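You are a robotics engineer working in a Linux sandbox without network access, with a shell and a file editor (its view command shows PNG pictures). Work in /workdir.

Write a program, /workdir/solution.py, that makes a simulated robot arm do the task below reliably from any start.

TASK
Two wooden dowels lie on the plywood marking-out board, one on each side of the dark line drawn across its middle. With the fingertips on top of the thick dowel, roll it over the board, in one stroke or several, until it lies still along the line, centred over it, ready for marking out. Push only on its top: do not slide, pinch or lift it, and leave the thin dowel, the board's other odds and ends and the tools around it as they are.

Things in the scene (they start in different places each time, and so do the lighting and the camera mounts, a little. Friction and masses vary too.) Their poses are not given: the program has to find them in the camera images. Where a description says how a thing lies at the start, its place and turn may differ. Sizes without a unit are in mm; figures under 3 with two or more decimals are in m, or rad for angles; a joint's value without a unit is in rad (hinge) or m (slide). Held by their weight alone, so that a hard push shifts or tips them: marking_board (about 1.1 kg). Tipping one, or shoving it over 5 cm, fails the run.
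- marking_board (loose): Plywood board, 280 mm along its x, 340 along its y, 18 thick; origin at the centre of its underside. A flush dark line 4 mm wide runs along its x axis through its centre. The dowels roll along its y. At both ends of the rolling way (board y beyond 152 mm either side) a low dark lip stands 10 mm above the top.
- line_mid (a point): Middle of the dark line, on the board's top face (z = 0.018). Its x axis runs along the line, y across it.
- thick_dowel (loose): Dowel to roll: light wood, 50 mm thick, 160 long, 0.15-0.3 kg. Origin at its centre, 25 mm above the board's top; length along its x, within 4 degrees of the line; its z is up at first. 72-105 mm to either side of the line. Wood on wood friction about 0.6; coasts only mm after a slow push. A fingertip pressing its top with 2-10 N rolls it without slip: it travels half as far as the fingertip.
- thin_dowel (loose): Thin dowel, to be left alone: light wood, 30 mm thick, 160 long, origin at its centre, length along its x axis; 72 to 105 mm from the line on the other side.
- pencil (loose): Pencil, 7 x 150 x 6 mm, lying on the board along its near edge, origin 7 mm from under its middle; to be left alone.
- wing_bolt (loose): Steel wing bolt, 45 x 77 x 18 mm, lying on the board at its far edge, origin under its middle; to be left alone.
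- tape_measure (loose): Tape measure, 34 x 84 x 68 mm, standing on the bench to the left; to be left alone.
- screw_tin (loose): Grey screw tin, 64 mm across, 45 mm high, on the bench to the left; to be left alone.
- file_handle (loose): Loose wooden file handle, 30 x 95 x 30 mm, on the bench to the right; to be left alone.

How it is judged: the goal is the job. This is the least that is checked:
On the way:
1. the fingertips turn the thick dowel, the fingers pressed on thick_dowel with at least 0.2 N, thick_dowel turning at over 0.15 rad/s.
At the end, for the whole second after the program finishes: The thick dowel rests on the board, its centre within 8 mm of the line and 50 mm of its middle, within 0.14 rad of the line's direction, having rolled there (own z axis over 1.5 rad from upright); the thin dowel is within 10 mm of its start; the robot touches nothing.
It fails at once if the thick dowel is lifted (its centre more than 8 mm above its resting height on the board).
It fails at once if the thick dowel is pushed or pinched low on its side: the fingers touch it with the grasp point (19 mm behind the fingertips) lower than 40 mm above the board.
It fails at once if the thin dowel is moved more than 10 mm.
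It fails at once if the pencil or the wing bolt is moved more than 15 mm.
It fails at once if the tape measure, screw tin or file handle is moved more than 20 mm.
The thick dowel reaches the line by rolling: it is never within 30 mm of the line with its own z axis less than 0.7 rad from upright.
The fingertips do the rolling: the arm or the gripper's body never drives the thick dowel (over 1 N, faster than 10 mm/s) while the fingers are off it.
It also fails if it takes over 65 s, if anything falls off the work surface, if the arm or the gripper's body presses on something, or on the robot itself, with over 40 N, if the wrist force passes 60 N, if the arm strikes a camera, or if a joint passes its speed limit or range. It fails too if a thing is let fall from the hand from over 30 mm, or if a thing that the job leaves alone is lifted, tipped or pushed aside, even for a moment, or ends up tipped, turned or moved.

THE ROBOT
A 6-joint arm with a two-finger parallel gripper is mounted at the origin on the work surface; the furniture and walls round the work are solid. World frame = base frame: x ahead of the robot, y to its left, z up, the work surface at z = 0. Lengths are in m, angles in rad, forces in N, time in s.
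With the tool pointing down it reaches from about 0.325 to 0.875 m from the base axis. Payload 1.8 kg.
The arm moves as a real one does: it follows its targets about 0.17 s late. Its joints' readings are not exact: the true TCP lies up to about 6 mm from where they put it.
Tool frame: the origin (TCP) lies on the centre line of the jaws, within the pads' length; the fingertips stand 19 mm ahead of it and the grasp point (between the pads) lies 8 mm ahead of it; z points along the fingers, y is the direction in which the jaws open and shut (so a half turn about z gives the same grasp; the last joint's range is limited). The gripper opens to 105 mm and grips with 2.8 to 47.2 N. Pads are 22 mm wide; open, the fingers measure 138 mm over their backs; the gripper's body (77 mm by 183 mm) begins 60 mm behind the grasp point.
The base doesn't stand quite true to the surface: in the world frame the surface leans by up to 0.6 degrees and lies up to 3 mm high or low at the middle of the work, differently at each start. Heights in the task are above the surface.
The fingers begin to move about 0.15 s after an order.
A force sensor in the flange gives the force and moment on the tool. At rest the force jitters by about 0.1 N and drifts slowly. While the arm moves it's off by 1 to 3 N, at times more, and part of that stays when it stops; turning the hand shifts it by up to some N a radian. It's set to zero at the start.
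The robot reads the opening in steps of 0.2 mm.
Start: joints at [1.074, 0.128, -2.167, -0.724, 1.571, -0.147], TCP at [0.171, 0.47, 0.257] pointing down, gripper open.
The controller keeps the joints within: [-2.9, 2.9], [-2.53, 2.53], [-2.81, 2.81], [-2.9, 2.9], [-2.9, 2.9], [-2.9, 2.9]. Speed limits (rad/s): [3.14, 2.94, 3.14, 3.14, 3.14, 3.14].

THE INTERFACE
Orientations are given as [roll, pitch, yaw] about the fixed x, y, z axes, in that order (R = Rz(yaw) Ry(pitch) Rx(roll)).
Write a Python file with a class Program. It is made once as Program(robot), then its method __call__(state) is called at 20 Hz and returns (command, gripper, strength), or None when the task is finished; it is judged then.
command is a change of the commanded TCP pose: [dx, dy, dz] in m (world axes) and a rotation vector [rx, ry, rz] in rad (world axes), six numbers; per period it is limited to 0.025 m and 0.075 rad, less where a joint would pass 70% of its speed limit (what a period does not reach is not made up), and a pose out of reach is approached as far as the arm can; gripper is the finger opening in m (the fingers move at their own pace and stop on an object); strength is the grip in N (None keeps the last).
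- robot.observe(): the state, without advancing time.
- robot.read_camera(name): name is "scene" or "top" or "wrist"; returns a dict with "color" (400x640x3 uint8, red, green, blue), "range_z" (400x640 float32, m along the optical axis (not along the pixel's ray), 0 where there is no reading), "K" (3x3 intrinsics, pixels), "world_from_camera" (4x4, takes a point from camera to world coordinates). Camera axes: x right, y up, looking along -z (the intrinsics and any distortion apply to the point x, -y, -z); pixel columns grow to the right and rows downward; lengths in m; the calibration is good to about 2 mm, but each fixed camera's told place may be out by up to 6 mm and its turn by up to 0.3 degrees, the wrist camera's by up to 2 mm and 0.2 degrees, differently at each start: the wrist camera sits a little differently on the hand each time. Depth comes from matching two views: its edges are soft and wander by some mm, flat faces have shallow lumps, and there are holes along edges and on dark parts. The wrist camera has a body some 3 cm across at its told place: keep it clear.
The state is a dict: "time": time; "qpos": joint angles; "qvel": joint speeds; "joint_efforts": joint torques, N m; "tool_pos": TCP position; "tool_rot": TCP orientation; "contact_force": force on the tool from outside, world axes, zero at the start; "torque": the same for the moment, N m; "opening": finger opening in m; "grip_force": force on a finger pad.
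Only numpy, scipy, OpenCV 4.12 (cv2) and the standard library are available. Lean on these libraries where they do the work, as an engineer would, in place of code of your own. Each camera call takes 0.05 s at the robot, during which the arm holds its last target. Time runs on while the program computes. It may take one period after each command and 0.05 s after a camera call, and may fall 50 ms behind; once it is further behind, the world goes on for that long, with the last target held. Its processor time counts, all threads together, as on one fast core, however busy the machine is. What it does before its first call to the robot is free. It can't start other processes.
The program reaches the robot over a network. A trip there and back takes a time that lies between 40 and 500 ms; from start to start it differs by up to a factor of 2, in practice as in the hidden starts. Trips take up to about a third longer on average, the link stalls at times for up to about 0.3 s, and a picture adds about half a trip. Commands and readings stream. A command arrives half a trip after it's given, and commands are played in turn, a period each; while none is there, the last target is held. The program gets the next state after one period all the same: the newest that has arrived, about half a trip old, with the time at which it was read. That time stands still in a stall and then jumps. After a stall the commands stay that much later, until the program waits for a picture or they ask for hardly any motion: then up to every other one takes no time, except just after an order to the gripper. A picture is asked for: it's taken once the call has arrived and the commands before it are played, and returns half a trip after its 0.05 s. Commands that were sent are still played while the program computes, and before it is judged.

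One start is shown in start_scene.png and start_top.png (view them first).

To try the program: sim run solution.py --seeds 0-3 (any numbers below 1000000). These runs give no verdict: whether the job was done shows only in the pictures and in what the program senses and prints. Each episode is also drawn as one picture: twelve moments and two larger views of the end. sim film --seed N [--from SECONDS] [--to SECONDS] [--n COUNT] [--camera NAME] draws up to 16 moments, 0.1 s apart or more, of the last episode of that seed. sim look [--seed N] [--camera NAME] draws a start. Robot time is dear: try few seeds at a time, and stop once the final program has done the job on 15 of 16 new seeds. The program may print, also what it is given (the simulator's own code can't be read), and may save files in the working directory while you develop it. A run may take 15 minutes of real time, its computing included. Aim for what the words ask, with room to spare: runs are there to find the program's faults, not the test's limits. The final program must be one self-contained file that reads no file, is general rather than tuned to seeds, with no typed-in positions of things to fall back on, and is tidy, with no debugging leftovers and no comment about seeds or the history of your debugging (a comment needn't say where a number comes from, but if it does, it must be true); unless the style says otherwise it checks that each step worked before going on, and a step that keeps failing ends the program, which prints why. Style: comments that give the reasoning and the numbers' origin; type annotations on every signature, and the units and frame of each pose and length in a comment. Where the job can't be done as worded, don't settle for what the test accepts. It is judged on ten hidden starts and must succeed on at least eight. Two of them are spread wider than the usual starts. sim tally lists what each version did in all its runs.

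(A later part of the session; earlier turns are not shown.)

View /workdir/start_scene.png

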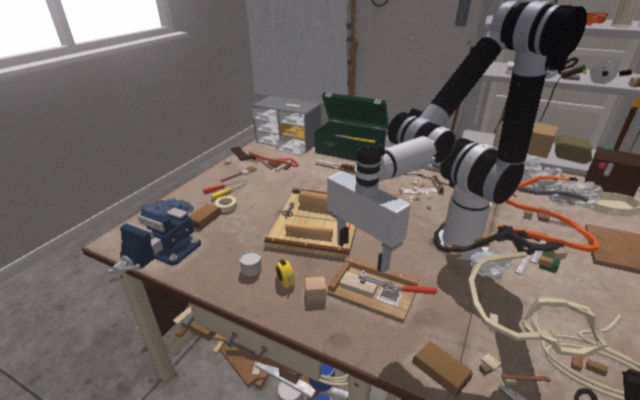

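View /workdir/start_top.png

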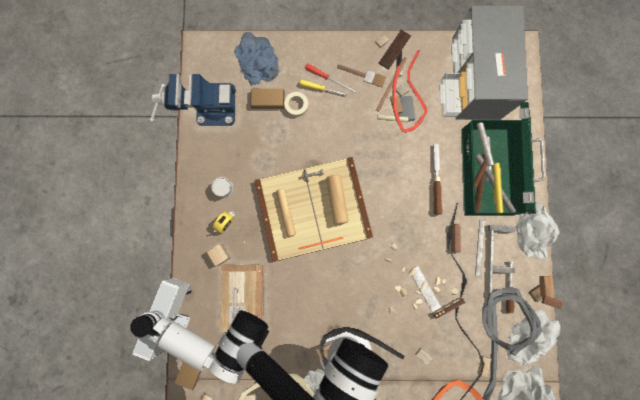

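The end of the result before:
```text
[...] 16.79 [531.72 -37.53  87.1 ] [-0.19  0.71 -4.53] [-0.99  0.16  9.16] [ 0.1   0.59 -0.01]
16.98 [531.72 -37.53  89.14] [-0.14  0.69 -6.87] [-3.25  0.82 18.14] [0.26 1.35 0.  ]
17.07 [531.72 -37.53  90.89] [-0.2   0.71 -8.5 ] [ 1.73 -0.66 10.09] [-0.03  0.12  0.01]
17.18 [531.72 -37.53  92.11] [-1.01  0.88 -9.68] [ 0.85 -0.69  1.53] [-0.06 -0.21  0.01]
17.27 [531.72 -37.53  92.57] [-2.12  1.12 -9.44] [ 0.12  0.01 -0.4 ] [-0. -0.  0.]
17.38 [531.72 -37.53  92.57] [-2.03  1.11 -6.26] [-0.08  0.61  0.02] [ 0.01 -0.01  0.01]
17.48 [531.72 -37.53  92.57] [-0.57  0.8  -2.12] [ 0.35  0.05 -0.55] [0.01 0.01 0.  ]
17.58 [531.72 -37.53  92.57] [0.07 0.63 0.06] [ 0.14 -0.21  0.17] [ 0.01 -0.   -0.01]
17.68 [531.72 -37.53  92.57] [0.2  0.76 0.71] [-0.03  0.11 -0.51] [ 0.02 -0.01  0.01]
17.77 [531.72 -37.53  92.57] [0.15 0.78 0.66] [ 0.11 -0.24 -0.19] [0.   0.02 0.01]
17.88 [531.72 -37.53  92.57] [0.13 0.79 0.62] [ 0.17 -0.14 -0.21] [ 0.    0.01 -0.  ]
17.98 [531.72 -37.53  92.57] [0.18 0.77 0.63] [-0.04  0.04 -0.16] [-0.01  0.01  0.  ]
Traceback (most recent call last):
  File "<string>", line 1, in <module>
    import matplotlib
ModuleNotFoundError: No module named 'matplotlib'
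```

```bash
cd /workdir; cat > dev/pl2.py <<'E'
import pickle,sys,numpy as np
d=pickle.load(open(sys.argv[1],'rb'));t0=float(sys.argv[2]);t1=float(sys.argv[3])
np.set_printoptions(precision=2,suppress=True,linewidth=220)
q0=None
for st,p in d['log']:
    if t0<st['time']<t1:
        if q0 is None:q0=st['qpos']
        print('%.2f'%st['time'],'%.2f'%(p[2]*1000),(st['tool_pos'])*1000,st['contact_force'],(st['qpos']-q0)*1000,st['joint_efforts'][:4])
E
python3 dev/pl2.py dev/e2.pkl 16.3 17.7; python3 dev/pl2.py dev/e2.pkl 10.5 11.7
```

```text
16.33 80.57 [531.58 -36.83  82.62] [-2.93  0.85  7.75] [0. 0. 0. 0. 0. 0.] [10.99 -6.13 14.38 -0.11]
16.38 80.57 [531.58 -36.84  82.63] [-3.06  0.76  7.74] [-0.02 -0.02  0.    0.   -0.01  0.01] [11.04 -6.12 14.41 -0.12]
16.43 80.57 [531.56 -36.84  82.6 ] [-2.67  0.39  7.63] [-0.01  0.02 -0.01  0.01 -0.    0.03] [10.95 -6.1  14.37 -0.09]
16.48 80.69 [531.57 -36.83  82.62] [-2.92  0.78  7.77] [-0.01 -0.01 -0.02 -0.01  0.01  0.02] [10.97 -6.19 14.45 -0.13]
16.53 81.03 [531.59 -36.83  82.63] [-2.8   0.83  7.74] [ 0.   -0.01  0.02  0.01 -0.01  0.03] [11.12 -6.09 14.3  -0.04]
16.57 81.56 [531.57 -36.84  82.61] [-2.64  0.7   7.81] [-0.03  0.01 -0.01 -0.    0.    0.02] [10.96 -6.13 14.42 -0.12]
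16.63 82.25 [531.58 -36.83  82.64] [-3.05  0.88  7.91] [-0.01 -0.03  0.   -0.    0.01  0.01] [11.03 -6.45 14.38 -0.02]
16.68 83.07 [531.58 -36.82  82.62] [-3.    0.5   7.28] [ 0.01  0.02  0.01 -0.01  0.01  0.02] [10.95 -7.65 14.34  0.07]
16.73 84.00 [531.57 -36.81  82.61] [-2.55  0.56  7.67] [ 0.02  0.02 -0.02 -0.04  0.01  0.04] [ 11.07 -10.33  14.38   0.23]
16.78 84.99 [531.56 -36.82  82.59] [-1.75  0.12  8.7 ] [-0.01 -0.05  0.1   0.4   0.03 -0.  ] [ 11.01 -14.77  14.45   0.36]
16.79 86.04 [531.54 -36.83  82.56] [-0.99  0.16  9.16] [ 0.   -0.04  0.12  0.55 -0.02  0.05] [ 11.03 -15.65  14.48   0.37]
16.79 87.10 [531.54 -36.83  82.56] [-0.99  0.16  9.16] [ 0.   -0.04  0.12  0.55 -0.02  0.05] [ 11.03 -15.65  14.48   0.37]
16.79 88.14 [531.54 -36.83  82.56] [-0.99  0.16  9.16] [ 0.   -0.04  0.12  0.55 -0.02  0.05] [ 11.03 -15.65  14.48   0.37]
16.98 89.14 [531.59 -36.84  82.26] [-3.25  0.82 18.14] [-0.01 -0.21  1.83  4.87 -0.02  0.03] [ 10.95 -36.55  11.68   1.42]
17.03 90.06 [531.59 -36.83  82.31] [-1.   -0.02 14.11] [ 0.01 -0.54  2.09  5.87 -0.01  0.  ] [ 10.95 -35.51  11.68   1.3 ]
17.07 90.89 [531.52 -36.82  82.38] [ 1.73 -0.66 10.09] [ 0.   -1.1   2.27  7.21 -0.03 -0.01] [ 10.99 -37.67  11.4    1.18]
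17.13 91.58 [531.24 -36.76  82.44] [ 2.47 -0.8   4.55] [-0.   -2.28  2.39 10.17 -0.01 -0.  ] [ 10.96 -40.99  11.48   0.74]
17.18 92.11 [530.71 -36.65  82.43] [ 0.85 -0.69  1.53] [ 0.   -3.84  2.27 14.1  -0.01  0.02] [ 10.98 -44.7   11.93   0.2 ]
17.23 92.45 [530.15 -36.53  82.53] [0.82 0.26 0.38] [-0.03 -5.88  2.21 18.82  0.03  0.46] [ 10.8  -47.44  13.09  -0.31]
17.27 92.57 [529.6  -36.41  83.13] [ 0.12  0.01 -0.4 ] [-0.01 -9.4   2.14 24.91  0.03  1.24] [ 10.71 -47.27  14.39  -0.81]
17.33 92.57 [529.56 -36.4   84.82] [-0.11  0.46 -0.21] [ -0.   -14.68   2.17  30.32   0.01   1.75] [ 10.52 -44.2   15.98  -0.66]
17.38 92.57 [529.69 -36.42  86.3 ] [-0.08  0.61  0.02] [  0.   -18.73   2.17  33.51   0.01   1.99] [ 10.42 -41.75  17.13  -0.6 ]
17.43 92.57 [530.42 -36.58  88.63] [-0.08 -0.09 -0.43] [ -0.01 -24.18   3.26  37.76   0.02   2.33] [ 10.28 -39.29  15.22  -0.51]
17.48 92.57 [531.15 -36.73  90.44] [ 0.35  0.05 -0.55] [  0.01 -28.08   4.45  40.71   0.05   2.56] [ 10.07 -37.91  14.82  -0.52]
17.52 92.57 [531.54 -36.84  91.59] [-0.05  0.13 -0.3 ] [ -0.03 -30.71   5.1   42.84  -0.     2.69] [  9.98 -37.47  14.86  -0.6 ]
17.58 92.57 [531.79 -36.9   92.62] [ 0.14 -0.21  0.17] [ -0.04 -33.31   5.61  45.25  -0.02   2.87] [  9.74 -37.36  15.08  -0.62]
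17.62 92.57 [531.88 -36.89  93.04] [ 0.14 -0.21  0.04] [  0.   -34.41   5.84  46.43   0.01   2.96] [  9.64 -37.9   15.27  -0.68]
17.68 92.57 [531.93 -36.77  93.27] [-0.03  0.11 -0.51] [  0.01 -35.18   6.07  47.59   0.64   3.11] [  9.4  -39.06  15.31  -0.75]
10.53 81.40 [523.47 -68.54  82.92] [-0.07 -0.2   0.01] [0. 0. 0. 0. 0. 0.] [11.99 -8.48  5.52 -6.09]
10.57 81.30 [523.49 -68.56  82.85] [ 0.37 -0.16 -0.  ] [-0.03  0.25  0.02 -0.27  0.02 -0.57] [12.3  -8.6   5.57 -6.12]
10.62 81.20 [523.49 -68.54  82.75] [ 0.22 -0.03  0.23] [-0.    0.58  0.02 -0.59  0.03 -0.57] [12.9  -8.53  5.58 -6.11]
10.68 81.10 [523.48 -68.56  82.63] [-0.11 -0.07 -0.16] [-0.02  0.93  0.01 -0.94  0.01 -0.58] [13.37 -8.63  5.64 -6.11]
10.73 81.00 [523.48 -68.56  82.54] [0.05 0.16 0.09] [-0.03  1.22 -0.01 -1.25  0.02 -0.55] [13.87 -8.57  5.68 -6.04]
10.78 80.90 [523.49 -68.55  82.44] [0.15 0.1  0.14] [-0.02  1.54  0.02 -1.56  0.03 -0.57] [14.28 -8.49  5.67 -6.08]
10.83 80.80 [523.5  -68.4   82.33] [-0.02 -0.27  0.17] [ 0.27  1.89  0.   -1.91  0.01 -0.58] [12.21 -8.48  5.76 -6.06]
10.88 80.70 [523.58 -68.12  82.29] [-0.08 -0.3   0.57] [ 0.82  2.1   0.02 -2.27  0.02 -0.59] [10.95 -8.51  5.86 -6.05]
10.93 80.60 [523.67 -67.83  82.25] [ 0.17 -0.5   1.43] [ 1.39  2.38  0.04 -2.74  0.04 -0.56] [10.84 -8.2   5.85 -5.93]
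10.98 80.50 [523.73 -67.69  82.21] [-0.39 -0.01  2.2 ] [ 1.69  2.65  0.03 -3.25  0.01 -0.55] [10.93 -7.76  5.98 -5.85]
11.03 80.40 [523.76 -67.69  82.18] [-0.91 -0.32  3.25] [ 1.71  2.84  0.03 -3.61  0.02 -0.57] [11.03 -7.32  5.96 -5.74]
11.08 80.30 [523.79 -67.68  82.14] [-1.92 -0.01  4.76] [ 1.75  3.05  0.03 -3.94  0.03 -0.56] [10.77 -6.92  5.98 -5.67]
11.13 80.30 [523.79 -67.69  82.08] [-2.69  0.2   5.94] [ 1.74  3.28 -0.02 -4.32  0.02 -0.58] [10.48 -6.4   6.   -5.69]
11.18 80.30 [523.87 -67.69  82.08] [-2.58  0.24  6.63] [ 1.74  3.49  0.03 -4.81  0.08 -0.59] [10.62 -6.13  5.91 -5.48]
11.23 80.30 [523.92 -67.72  82.08] [-3.37  0.6   7.22] [ 1.74  3.69  0.03 -5.27  0.   -0.6 ] [10.45 -5.95  6.06 -5.46]
11.28 80.30 [523.97 -67.73  82.05] [-3.47  0.77  8.39] [ 1.74  3.93  0.04 -5.74  0.04 -0.59] [10.54 -5.67  5.93 -5.4 ]
11.33 80.30 [524.02 -67.72  82.02] [-3.68  0.83  8.54] [ 1.78  4.16  0.03 -6.21  0.03 -0.58] [10.51 -5.58  5.91 -5.28]
11.38 80.30 [524.04 -67.75  81.99] [-3.67  0.39  9.23] [ 1.75  4.36  0.02 -6.57  0.03 -0.57] [10.55 -5.49  6.06 -5.35]
11.43 80.30 [524.08 -67.75  82.01] [-4.19  0.44  9.71] [ 1.76  4.41  0.03 -6.8   0.05 -0.6 ] [10.53 -5.42  5.98 -5.29]
11.47 80.30 [524.08 -67.77  81.99] [-4.5   0.14 10.08] [ 1.72  4.49  0.03 -6.9   0.02 -0.65] [10.57 -5.2   6.05 -5.27]
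11.53 80.30 [524.09 -67.77  82.  ] [-4.27  0.55  9.78] [ 1.72  4.49  0.02 -6.96  0.04 -0.64] [10.52 -5.1   5.95 -5.3 ]
11.57 80.30 [524.09 -67.73  81.99] [-4.13  0.32 10.02] [ 1.8   4.49  0.03 -6.92  0.03 -0.67] [10.49 -5.09  5.98 -5.25]
11.63 80.30 [524.1  -67.74  82.  ] [-4.51  0.6   9.78] [ 1.79  4.49  0.05 -6.95  0.02 -0.7 ] [10.61 -5.05  5.99 -5.32]
11.68 80.30 [524.09 -67.76  82.  ] [-4.33  0.31  9.72] [ 1.77  4.49  0.03 -6.96  0.01 -0.66] [10.47 -5.05  6.02 -5.28]
```

```bash
cd /workdir; python3 dev/pl2.py dev/e2.pkl 13.1 15.8
cat > dev/kin.py <<'E'
import pickle,numpy as np
from scipy.optimize import least_squares
L=pickle.load(open('dev/e2.pkl','rb'))['log']+pickle.load(open('dev/e1.pkl','rb'))['log']
Q=np.array([s['qpos'] for s,_ in L]);P=np.array([s['tool_pos'] for s,_ in L])
def fk(p,Q):
    a=Q[:,1];b=a-Q[:,2];c=b+Q[:,3]
    r=p[0]*np.sin(a)+p[1]*np.sin(b)+p[2]*np.sin(c)+p[3]*np.cos(c)
    z=p[4]+p[0]*np.cos(a)+p[1]*np.cos(b)+p[2]*np.cos(c)-p[3]*np.sin(c)
    t=p[5]+p[6]*np.cos(Q[:,4])
    return np.c_[r*np.cos(Q[:,0])-t*np.sin(Q[:,0]),r*np.sin(Q[:,0])+t*np.cos(Q[:,0]),z]
r=least_squares(lambda p:(fk(p,Q)-P).ravel(),[.4,.4,.1,.3,.2,.1,0]);print(r.x,abs(r.fun).max())
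print(Q[-1],Q[250])
E
python3 dev/kin.py
```

```text
13.13 80.30 [524.08 -67.75  81.99] [-4.45  0.67  9.95] [0. 0. 0. 0. 0. 0.] [10.54 -5.11  5.99 -5.29]
13.18 80.30 [524.1  -67.76  82.01] [-4.41  0.61  9.68] [-0.02 -0.01  0.03  0.    0.01  0.04] [10.51 -5.    5.91 -5.17]
13.22 80.31 [524.1  -67.78  82.01] [-4.32  0.66  9.95] [-0.05 -0.01  0.04 -0.    0.02 -0.01] [10.53 -5.07  5.91 -5.28]
13.28 80.31 [524.08 -67.76  81.98] [-4.07  0.35  9.78] [-0.03  0.03  0.02  0.04  0.    0.01] [10.6  -5.03  5.95 -5.26]
13.32 80.31 [524.09 -67.75  81.99] [-4.31  0.31  9.94] [-0.01  0.02  0.02  0.03  0.04 -0.  ] [10.71 -4.96  5.98 -5.24]
13.38 80.31 [524.09 -67.75  82.  ] [-4.14  0.7   9.78] [-0.   -0.02  0.03  0.04  0.01 -0.01] [11.19 -5.05  6.03 -5.27]
13.43 80.32 [524.07 -67.75  81.98] [-4.29  0.51  9.98] [-0.01  0.03 -0.    0.01  0.01  0.01] [11.89 -5.02  6.13 -5.24]
13.48 80.32 [524.09 -67.75  81.99] [-4.41  0.35 10.07] [0.   0.01 0.03 0.01 0.02 0.02] [13.04 -4.94  6.31 -5.25]
13.53 80.33 [524.09 -67.77  81.99] [-4.38  0.72  9.62] [-0.03  0.02  0.04  0.02  0.    0.01] [14.03 -4.78  6.47 -5.2 ]
13.58 80.33 [524.14 -67.46  82.  ] [-3.66 -0.2   9.47] [ 0.57  0.01  0.05 -0.01 -0.01  0.04] [11.79 -4.66  6.68 -5.22]
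13.62 80.34 [524.23 -67.06  82.03] [-2.44 -0.01  9.58] [ 1.35  0.    0.11 -0.01  0.    0.34] [11.49 -4.55  6.95 -5.09]
13.68 80.35 [524.33 -66.49  82.04] [-0.87 -0.12  8.97] [ 2.43  0.02  0.16 -0.04  0.01  0.39] [11.56 -4.4   7.3  -5.04]
13.73 80.35 [524.45 -66.01  82.09] [ 0.36 -0.28  8.8 ] [ 3.4  -0.01  0.25 -0.1  -0.01  1.15] [11.8  -4.25  7.66 -5.02]
13.78 80.36 [524.54 -65.44  82.11] [ 1.65 -0.83  8.12] [ 4.47 -0.04  0.27 -0.12  0.03  2.13] [11.87 -4.03  8.19 -4.79]
13.83 80.37 [524.65 -64.86  82.14] [ 2.43 -1.08  8.41] [ 5.61 -0.05  0.31 -0.15  0.02  3.24] [11.96 -3.79  8.53 -4.65]
13.88 80.37 [524.75 -64.22  82.15] [ 3.52 -1.09  7.77] [ 6.83 -0.03  0.36 -0.18  0.01  4.49] [12.02 -3.52  9.   -4.6 ]
13.93 80.38 [524.92 -63.54  82.23] [ 3.65 -1.33  6.02] [ 8.17  0.    0.34 -0.71  0.03  5.79] [12.04 -3.33  9.46 -4.15]
13.97 80.39 [524.99 -62.93  82.24] [ 3.21 -1.13  6.43] [ 9.33 -0.01  0.32 -0.72  0.    7.03] [11.98 -3.13 10.03 -4.09]
14.03 80.40 [525.11 -62.    82.24] [ 3.26 -1.45  6.37] [11.1   0.01  0.35 -0.72  0.03  8.79] [12.01 -2.74 10.64 -3.94]
14.08 80.40 [525.21 -61.18  82.26] [ 3.23 -1.09  6.94] [12.69 -0.03  0.34 -0.74 -0.   10.36] [11.96 -2.49 11.2  -3.8 ]
14.13 80.41 [525.32 -60.3   82.25] [ 3.54 -1.11  7.29] [14.36 -0.01  0.36 -0.74 -0.   12.03] [12.07 -2.08 11.84 -3.67]
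14.18 80.42 [525.41 -59.4   82.25] [ 3.44 -1.17  7.31] [16.07 -0.01  0.33 -0.75  0.   13.72] [12.02 -1.77 12.47 -3.51]
14.23 80.43 [525.57 -58.47  82.27] [ 2.37 -0.84  6.88] [17.85 -0.01  0.46 -0.69  0.01 15.47] [12.03 -1.53 12.   -3.28]
14.28 80.44 [525.85 -57.73  82.31] [ 1.07 -0.69  6.75] [19.36  0.17  0.95 -0.65  0.02 16.94] [11.87 -3.7  12.13 -3.2 ]
14.32 80.45 [526.13 -56.79  82.23] [0.32 0.06 9.95] [21.24  0.61  1.45 -0.7   0.01 18.76] [11.82 -4.84 11.99 -2.99]
14.38 80.46 [526.43 -55.82  82.22] [-0.58 -0.52 11.46] [23.17  0.91  1.94 -0.71  0.03 20.63] [11.75 -4.57 12.11 -2.78]
14.43 80.46 [526.73 -54.69  82.24] [-0.97 -0.33 10.52] [25.41  1.08  2.37 -0.67  0.01 22.82] [11.66 -4.09 12.38 -2.52]
14.47 80.47 [526.95 -53.88  82.27] [-0.78 -0.3  10.2 ] [27.    1.2   2.68 -0.69 -0.   24.42] [11.6  -4.15 12.45 -2.44]
14.53 80.48 [527.26 -52.74  82.32] [-1.28 -0.06  9.33] [29.26  1.35  3.14 -0.66 -0.01 26.67] [11.63 -4.39 12.74 -2.29]
14.58 80.49 [527.53 -51.74  82.34] [-1.43  0.43  9.62] [31.23  1.53  3.55 -0.65  0.02 28.62] [11.55 -4.6  12.92 -2.05]
14.63 80.50 [527.81 -50.76  82.37] [-1.37  0.11  9.93] [33.18  1.69  3.98 -0.64 -0.04 30.55] [11.58 -4.76 13.07 -1.89]
14.68 80.50 [528.01 -49.95  82.38] [-1.46  0.39  9.21] [34.76  1.84  4.3  -0.63 -0.02 32.13] [11.46 -4.86 13.27 -1.75]
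14.73 80.51 [528.33 -48.82  82.42] [-1.92  0.22  9.32] [36.99  2.05  4.8  -0.63  0.   34.33] [11.47 -5.03 13.4  -1.45]
14.78 80.52 [528.58 -47.86  82.43] [-2.22  0.31  8.71] [38.88  2.23  5.18 -0.64  0.01 36.23] [11.45 -5.12 13.67 -1.33]
14.82 80.52 [528.78 -47.08  82.45] [-2.4   0.04  8.61] [40.42  2.37  5.51 -0.6  -0.01 37.75] [11.41 -5.29 13.66 -1.01]
14.88 80.53 [529.07 -46.    82.49] [-2.51  0.36  8.18] [42.53  2.54  5.98 -0.56  0.01 39.84] [11.35 -5.39 13.85 -0.91]
14.93 80.54 [529.28 -45.26  82.5 ] [-2.89  0.43  8.14] [44.    2.71  6.32 -0.58 -0.02 41.3 ] [11.37 -5.56 13.98 -0.78]
14.98 80.54 [529.56 -44.25  82.52] [-3.    0.4   8.25] [46.01  2.92  6.8  -0.57 -0.01 43.29] [11.33 -5.7  14.23 -0.48]
15.03 80.55 [529.78 -43.41  82.54] [-2.9   0.26  7.99] [47.65  3.08  7.18 -0.53  0.   44.92] [11.25 -5.78 14.34 -0.37]
15.08 80.55 [530.   -42.58  82.56] [-3.38  0.72  7.68] [49.27  3.23  7.53 -0.55  0.   46.48] [11.19 -5.91 14.39 -0.14]
15.12 80.55 [530.18 -41.97  82.59] [-3.21  0.77  7.64] [50.48  3.36  7.84 -0.57 -0.   47.72] [11.18 -6.15 14.59 -0.08]
15.18 80.56 [530.42 -41.12  82.6 ] [-3.31  0.92  7.14] [52.16  3.54  8.26 -0.52 -0.02 49.37] [11.14 -6.24 14.69  0.17]
15.23 80.56 [530.6  -40.43  82.63] [-3.21  0.53  7.09] [53.5   3.64  8.55 -0.51  0.01 50.7 ] [10.99 -6.34 14.82  0.26]
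15.28 80.56 [530.76 -39.82  82.62] [-3.21  0.74  7.49] [54.71  3.8   8.9  -0.37 -0.01 51.93] [11.02 -6.5  14.95  0.12]
15.32 80.56 [530.9  -39.34  82.59] [-2.95  0.98  8.43] [55.65  3.84  9.39  0.34  0.   52.84] [11.07 -6.05 14.25 -0.07]
15.38 80.57 [531.07 -38.72  82.59] [-2.87  0.93  7.61] [56.85  3.92  9.86  0.85  0.03 54.03] [10.98 -5.95 14.37 -0.15]
15.43 80.57 [531.19 -38.31  82.63] [-2.45  0.7   7.54] [57.66  3.89 10.11  1.01  0.04 54.77] [10.93 -6.01 14.49 -0.13]
15.48 80.57 [531.29 -37.87  82.62] [-2.72  0.45  8.02] [58.54  3.97 10.35  1.24 -0.02 55.68] [10.92 -6.09 14.45 -0.09]
15.53 80.57 [531.38 -37.53  82.62] [-2.98  0.56  7.73] [59.19  4.04 10.58  1.39  0.01 56.31] [10.94 -6.13 14.34 -0.16]
15.58 80.57 [531.46 -37.26  82.61] [-2.75  0.71  7.74] [59.73  4.11 10.74  1.47  0.02 56.81] [10.86 -6.11 14.38 -0.13]
15.63 80.57 [531.49 -37.07  82.6 ] [-3.    0.96  7.73] [60.09  4.15 10.85  1.58 -0.02 57.18] [10.78 -6.09 14.38 -0.08]
15.68 80.57 [531.53 -36.96  82.62] [-2.5   0.63  7.63] [60.32  4.13 10.93  1.65 -0.01 57.4 ] [10.88 -6.17 14.35 -0.11]
15.73 80.57 [531.56 -36.89  82.63] [-2.62  0.48  8.05] [60.46  4.15 10.98  1.64 -0.01 57.56] [10.91 -6.12 14.41 -0.07]
15.78 80.57 [531.56 -36.85  82.62] [-2.66  0.69  7.7 ] [60.53  4.16 11.    1.69 -0.01 57.63] [11.   -6.12 14.42 -0.07]
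[ 0.39365263  0.32115138  0.20376553  0.19716908  0.27698308  0.0731
 -0.19718   ] 6.176972603730291e-06
[-0.0997002   0.57235784 -2.20402535 -1.20546291  1.57334288 -1.40779276] [-0.27116331  0.65034214 -2.2349256  -1.31225437  1.58095337 -1.57969185]
```

```bash
cd /workdir; cat > dev/body3.py <<'E'
    def shoulder(s,dz):
        q1=s.st['qpos'][0]; ax=np.array([-np.sin(q1),np.cos(q1),0]); c=np.array([0,0,.277])
        r=s.p[:2]@[np.cos(q1),np.sin(q1)]
        D=Rot.from_rotvec(-ax*dz/r)
        return s.step(c+D.apply(s.p-c),D*s.R)
    def run(s):
        np.set_printoptions(precision=4,suppress=True)
        s.p=s.st['tool_pos'].copy(); s.R=Rot.from_euler('xyz',s.st['tool_rot'])
        sc,yaw,ctr,bench,d,n,dw=coarse(s.r.read_camera('top'))
        sg=-np.sign(d[1]); s.open=.006
        R=Rot.from_euler('xyz',[np.pi,0,yaw+sg*np.pi/2])
        yield from s.move(np.r_[dw,.15],R)
        yield from s.wait(.5)
        B,x0,p,*r=fine(s.pic(),B0(yaw,ctr,bench),d[1]);print(x0,p,r)
        W=lambda x,y,z:B[:3,:3]@np.array([x,y,z])+B[:3,3]
        for dr,v,sh in((1,.03,1),(-1,.03,1),(1,.03,0),(-1,.015,1),(1,.06,1)):
            dr*=sg
            R=Rot.from_matrix(B[:3,:3])*Rot.from_euler('xyz',[np.pi,0,p[1]+sg*np.pi/2])
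            yield from s.move(W(x0,p[0]-dr*.010,.05+.019+.010),R,v=.1)
            yield from s.move(W(x0,p[0]-dr*.010,.05+.019+.002),R,v=.03)
            yield from s.wait(.4)
            f0=s.st['contact_force'].copy(); print('touch',s.st['time'],W(x0,p[0],.069))
            for i in range(200):
                if (s.st['contact_force']-f0)[2]>1.5:break
                yield s.shoulder(-.0001) if sh else s.step(s.p-[0,0,.0001])
            yield from s.wait(.6)
            print('roll',s.st['time'])
            e=(Rot.from_matrix(B[:3,:3])*Rot.from_euler('z',p[1])).apply([0,dr,0])
            yield from s.move(s.p+e*.040,v=v)
            yield from s.wait(.5)
            print('lift',s.st['time'])
            for i in range(14): yield s.shoulder(.001)
            yield from s.wait(.5)
            B,x0,p,*r=fine(s.pic(),B,p[0]+dr*.02);print(x0,p,r[0])
E
cat dev/lib.py dev/head.py dev/body3.py > dev/e3.py; sim run dev/e3.py --seeds 0; cp dev/exp.pkl dev/e3.pkl
cat > dev/plot.py <<'E'
import pickle,sys,numpy as np,cv2
def plot(L,t0=0,t1=99,W=1500,H=250):
    L=[l for l in L if t0<=l[0]['time']<=t1]
    t=np.array([l[0]['time'] for l in L]);F=np.array([l[0]['contact_force'] for l in L]);P=np.array([l[0]['tool_pos'] for l in L]);C=np.array([l[1] for l in L]);T=np.array([l[0]['joint_efforts'] for l in L]);Q=np.array([l[0]['qpos'] for l in L])
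    def panel(Y,lo,hi,step):
        im=np.full((H,W,3),255,'u1');fy=lambda y:H-1-(y-lo)/(hi-lo)*(H-1);fx=lambda x:(x-t[0])/(t[-1]-t[0])*W
        for y in np.arange(np.ceil(lo/step)*step,hi,step):cv2.line(im,(0,int(fy(y))),(W,int(fy(y))),(220,220,220));cv2.putText(im,'%g'%y,(0,int(fy(y))),0,.35,(0,0,0))
        for x in range(int(t[0])+1,int(t[-1])+1):cv2.line(im,(int(fx(x)),0),(int(fx(x)),H),(220,220,220));cv2.putText(im,'%d'%x,(int(fx(x)),H-2),0,.35,(0,0,0))
        for y,c in zip(Y.T,[(0,0,255),(0,160,0),(255,0,0),(0,0,0)]):cv2.polylines(im,[np.c_[fx(t),fy(y)].astype('i4')],False,c,1,cv2.LINE_AA)
        return im
    z=P[:,2].min()*1000
    return [panel(F,-10,35,5),panel(np.c_[P[:,2],C[:,2]]*1000,z-4,z+6,1),panel(T[:,1:4],-55,25,10),panel((Q-np.median(Q,0))[:,1:4]*1000,-60,60,20)]
if __name__=='__main__':
    cv2.imwrite('dev/v.png',np.vstack(plot(pickle.load(open(sys.argv[1],'rb'))['log'],*map(float,sys.argv[2:]))))
E
python3 dev/plot.py dev/e3.pkl 5
```

View /workdir/dev/v.png

```text
seed 0: ran (47.14 s, 1.04 s of it while the program computed)
  peaks (forces smoothed over 0.04 s; joint_speed as a share of its limit): {'wrist_N': 42.46, 'joint_speed': 0.19}
  printed:
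    -0.004014685932460654 [-0.074   0.0319  0.0248] [array([0.1564]), (np.int64(112), np.float64(0.024444040268984217), np.float64(-0.0002633173317303392), np.float32(0.98561716)), np.float64(0.00042518786581657864), array([-0.0107,  0.0043, -0.0084])]
    touch 6.7333 [0.5468 0.0158 0.0861]
    roll 9.3417
    lift 11.8417
    -0.005316023863571974 [-0.0572  0.0303  0.0248] [0.1575]
    touch 14.4917 [0.5494 0.0322 0.0863]
    roll 17.0833
    lift 19.5917
    -0.0035694994899340554 [-0.0772  0.0321  0.0248] [0.1562]
    touch 22.15 [0.5464 0.0125 0.0862]
    roll 24.95
    lift 27.4583
    -0.003538479449567228 [-0.0572  0.0307  0.0249] [0.1573]
    touch 30.15 [0.5512 0.032  0.0863]
    roll 32.9583
    lift 37.4583
    -0.0009582983492806216 [-0.0766  0.0278  0.0248] [0.1562]
    touch 40.175 [0.5491 0.0124 0.0862]
    roll 42.775
    lift 44.275
    -0.0010509084563074533 [-0.0564  0.0289  0.0248] [0.1574]
seed 0 drawn, picture: /workdir/pics/film_5_0.png
1 run
```

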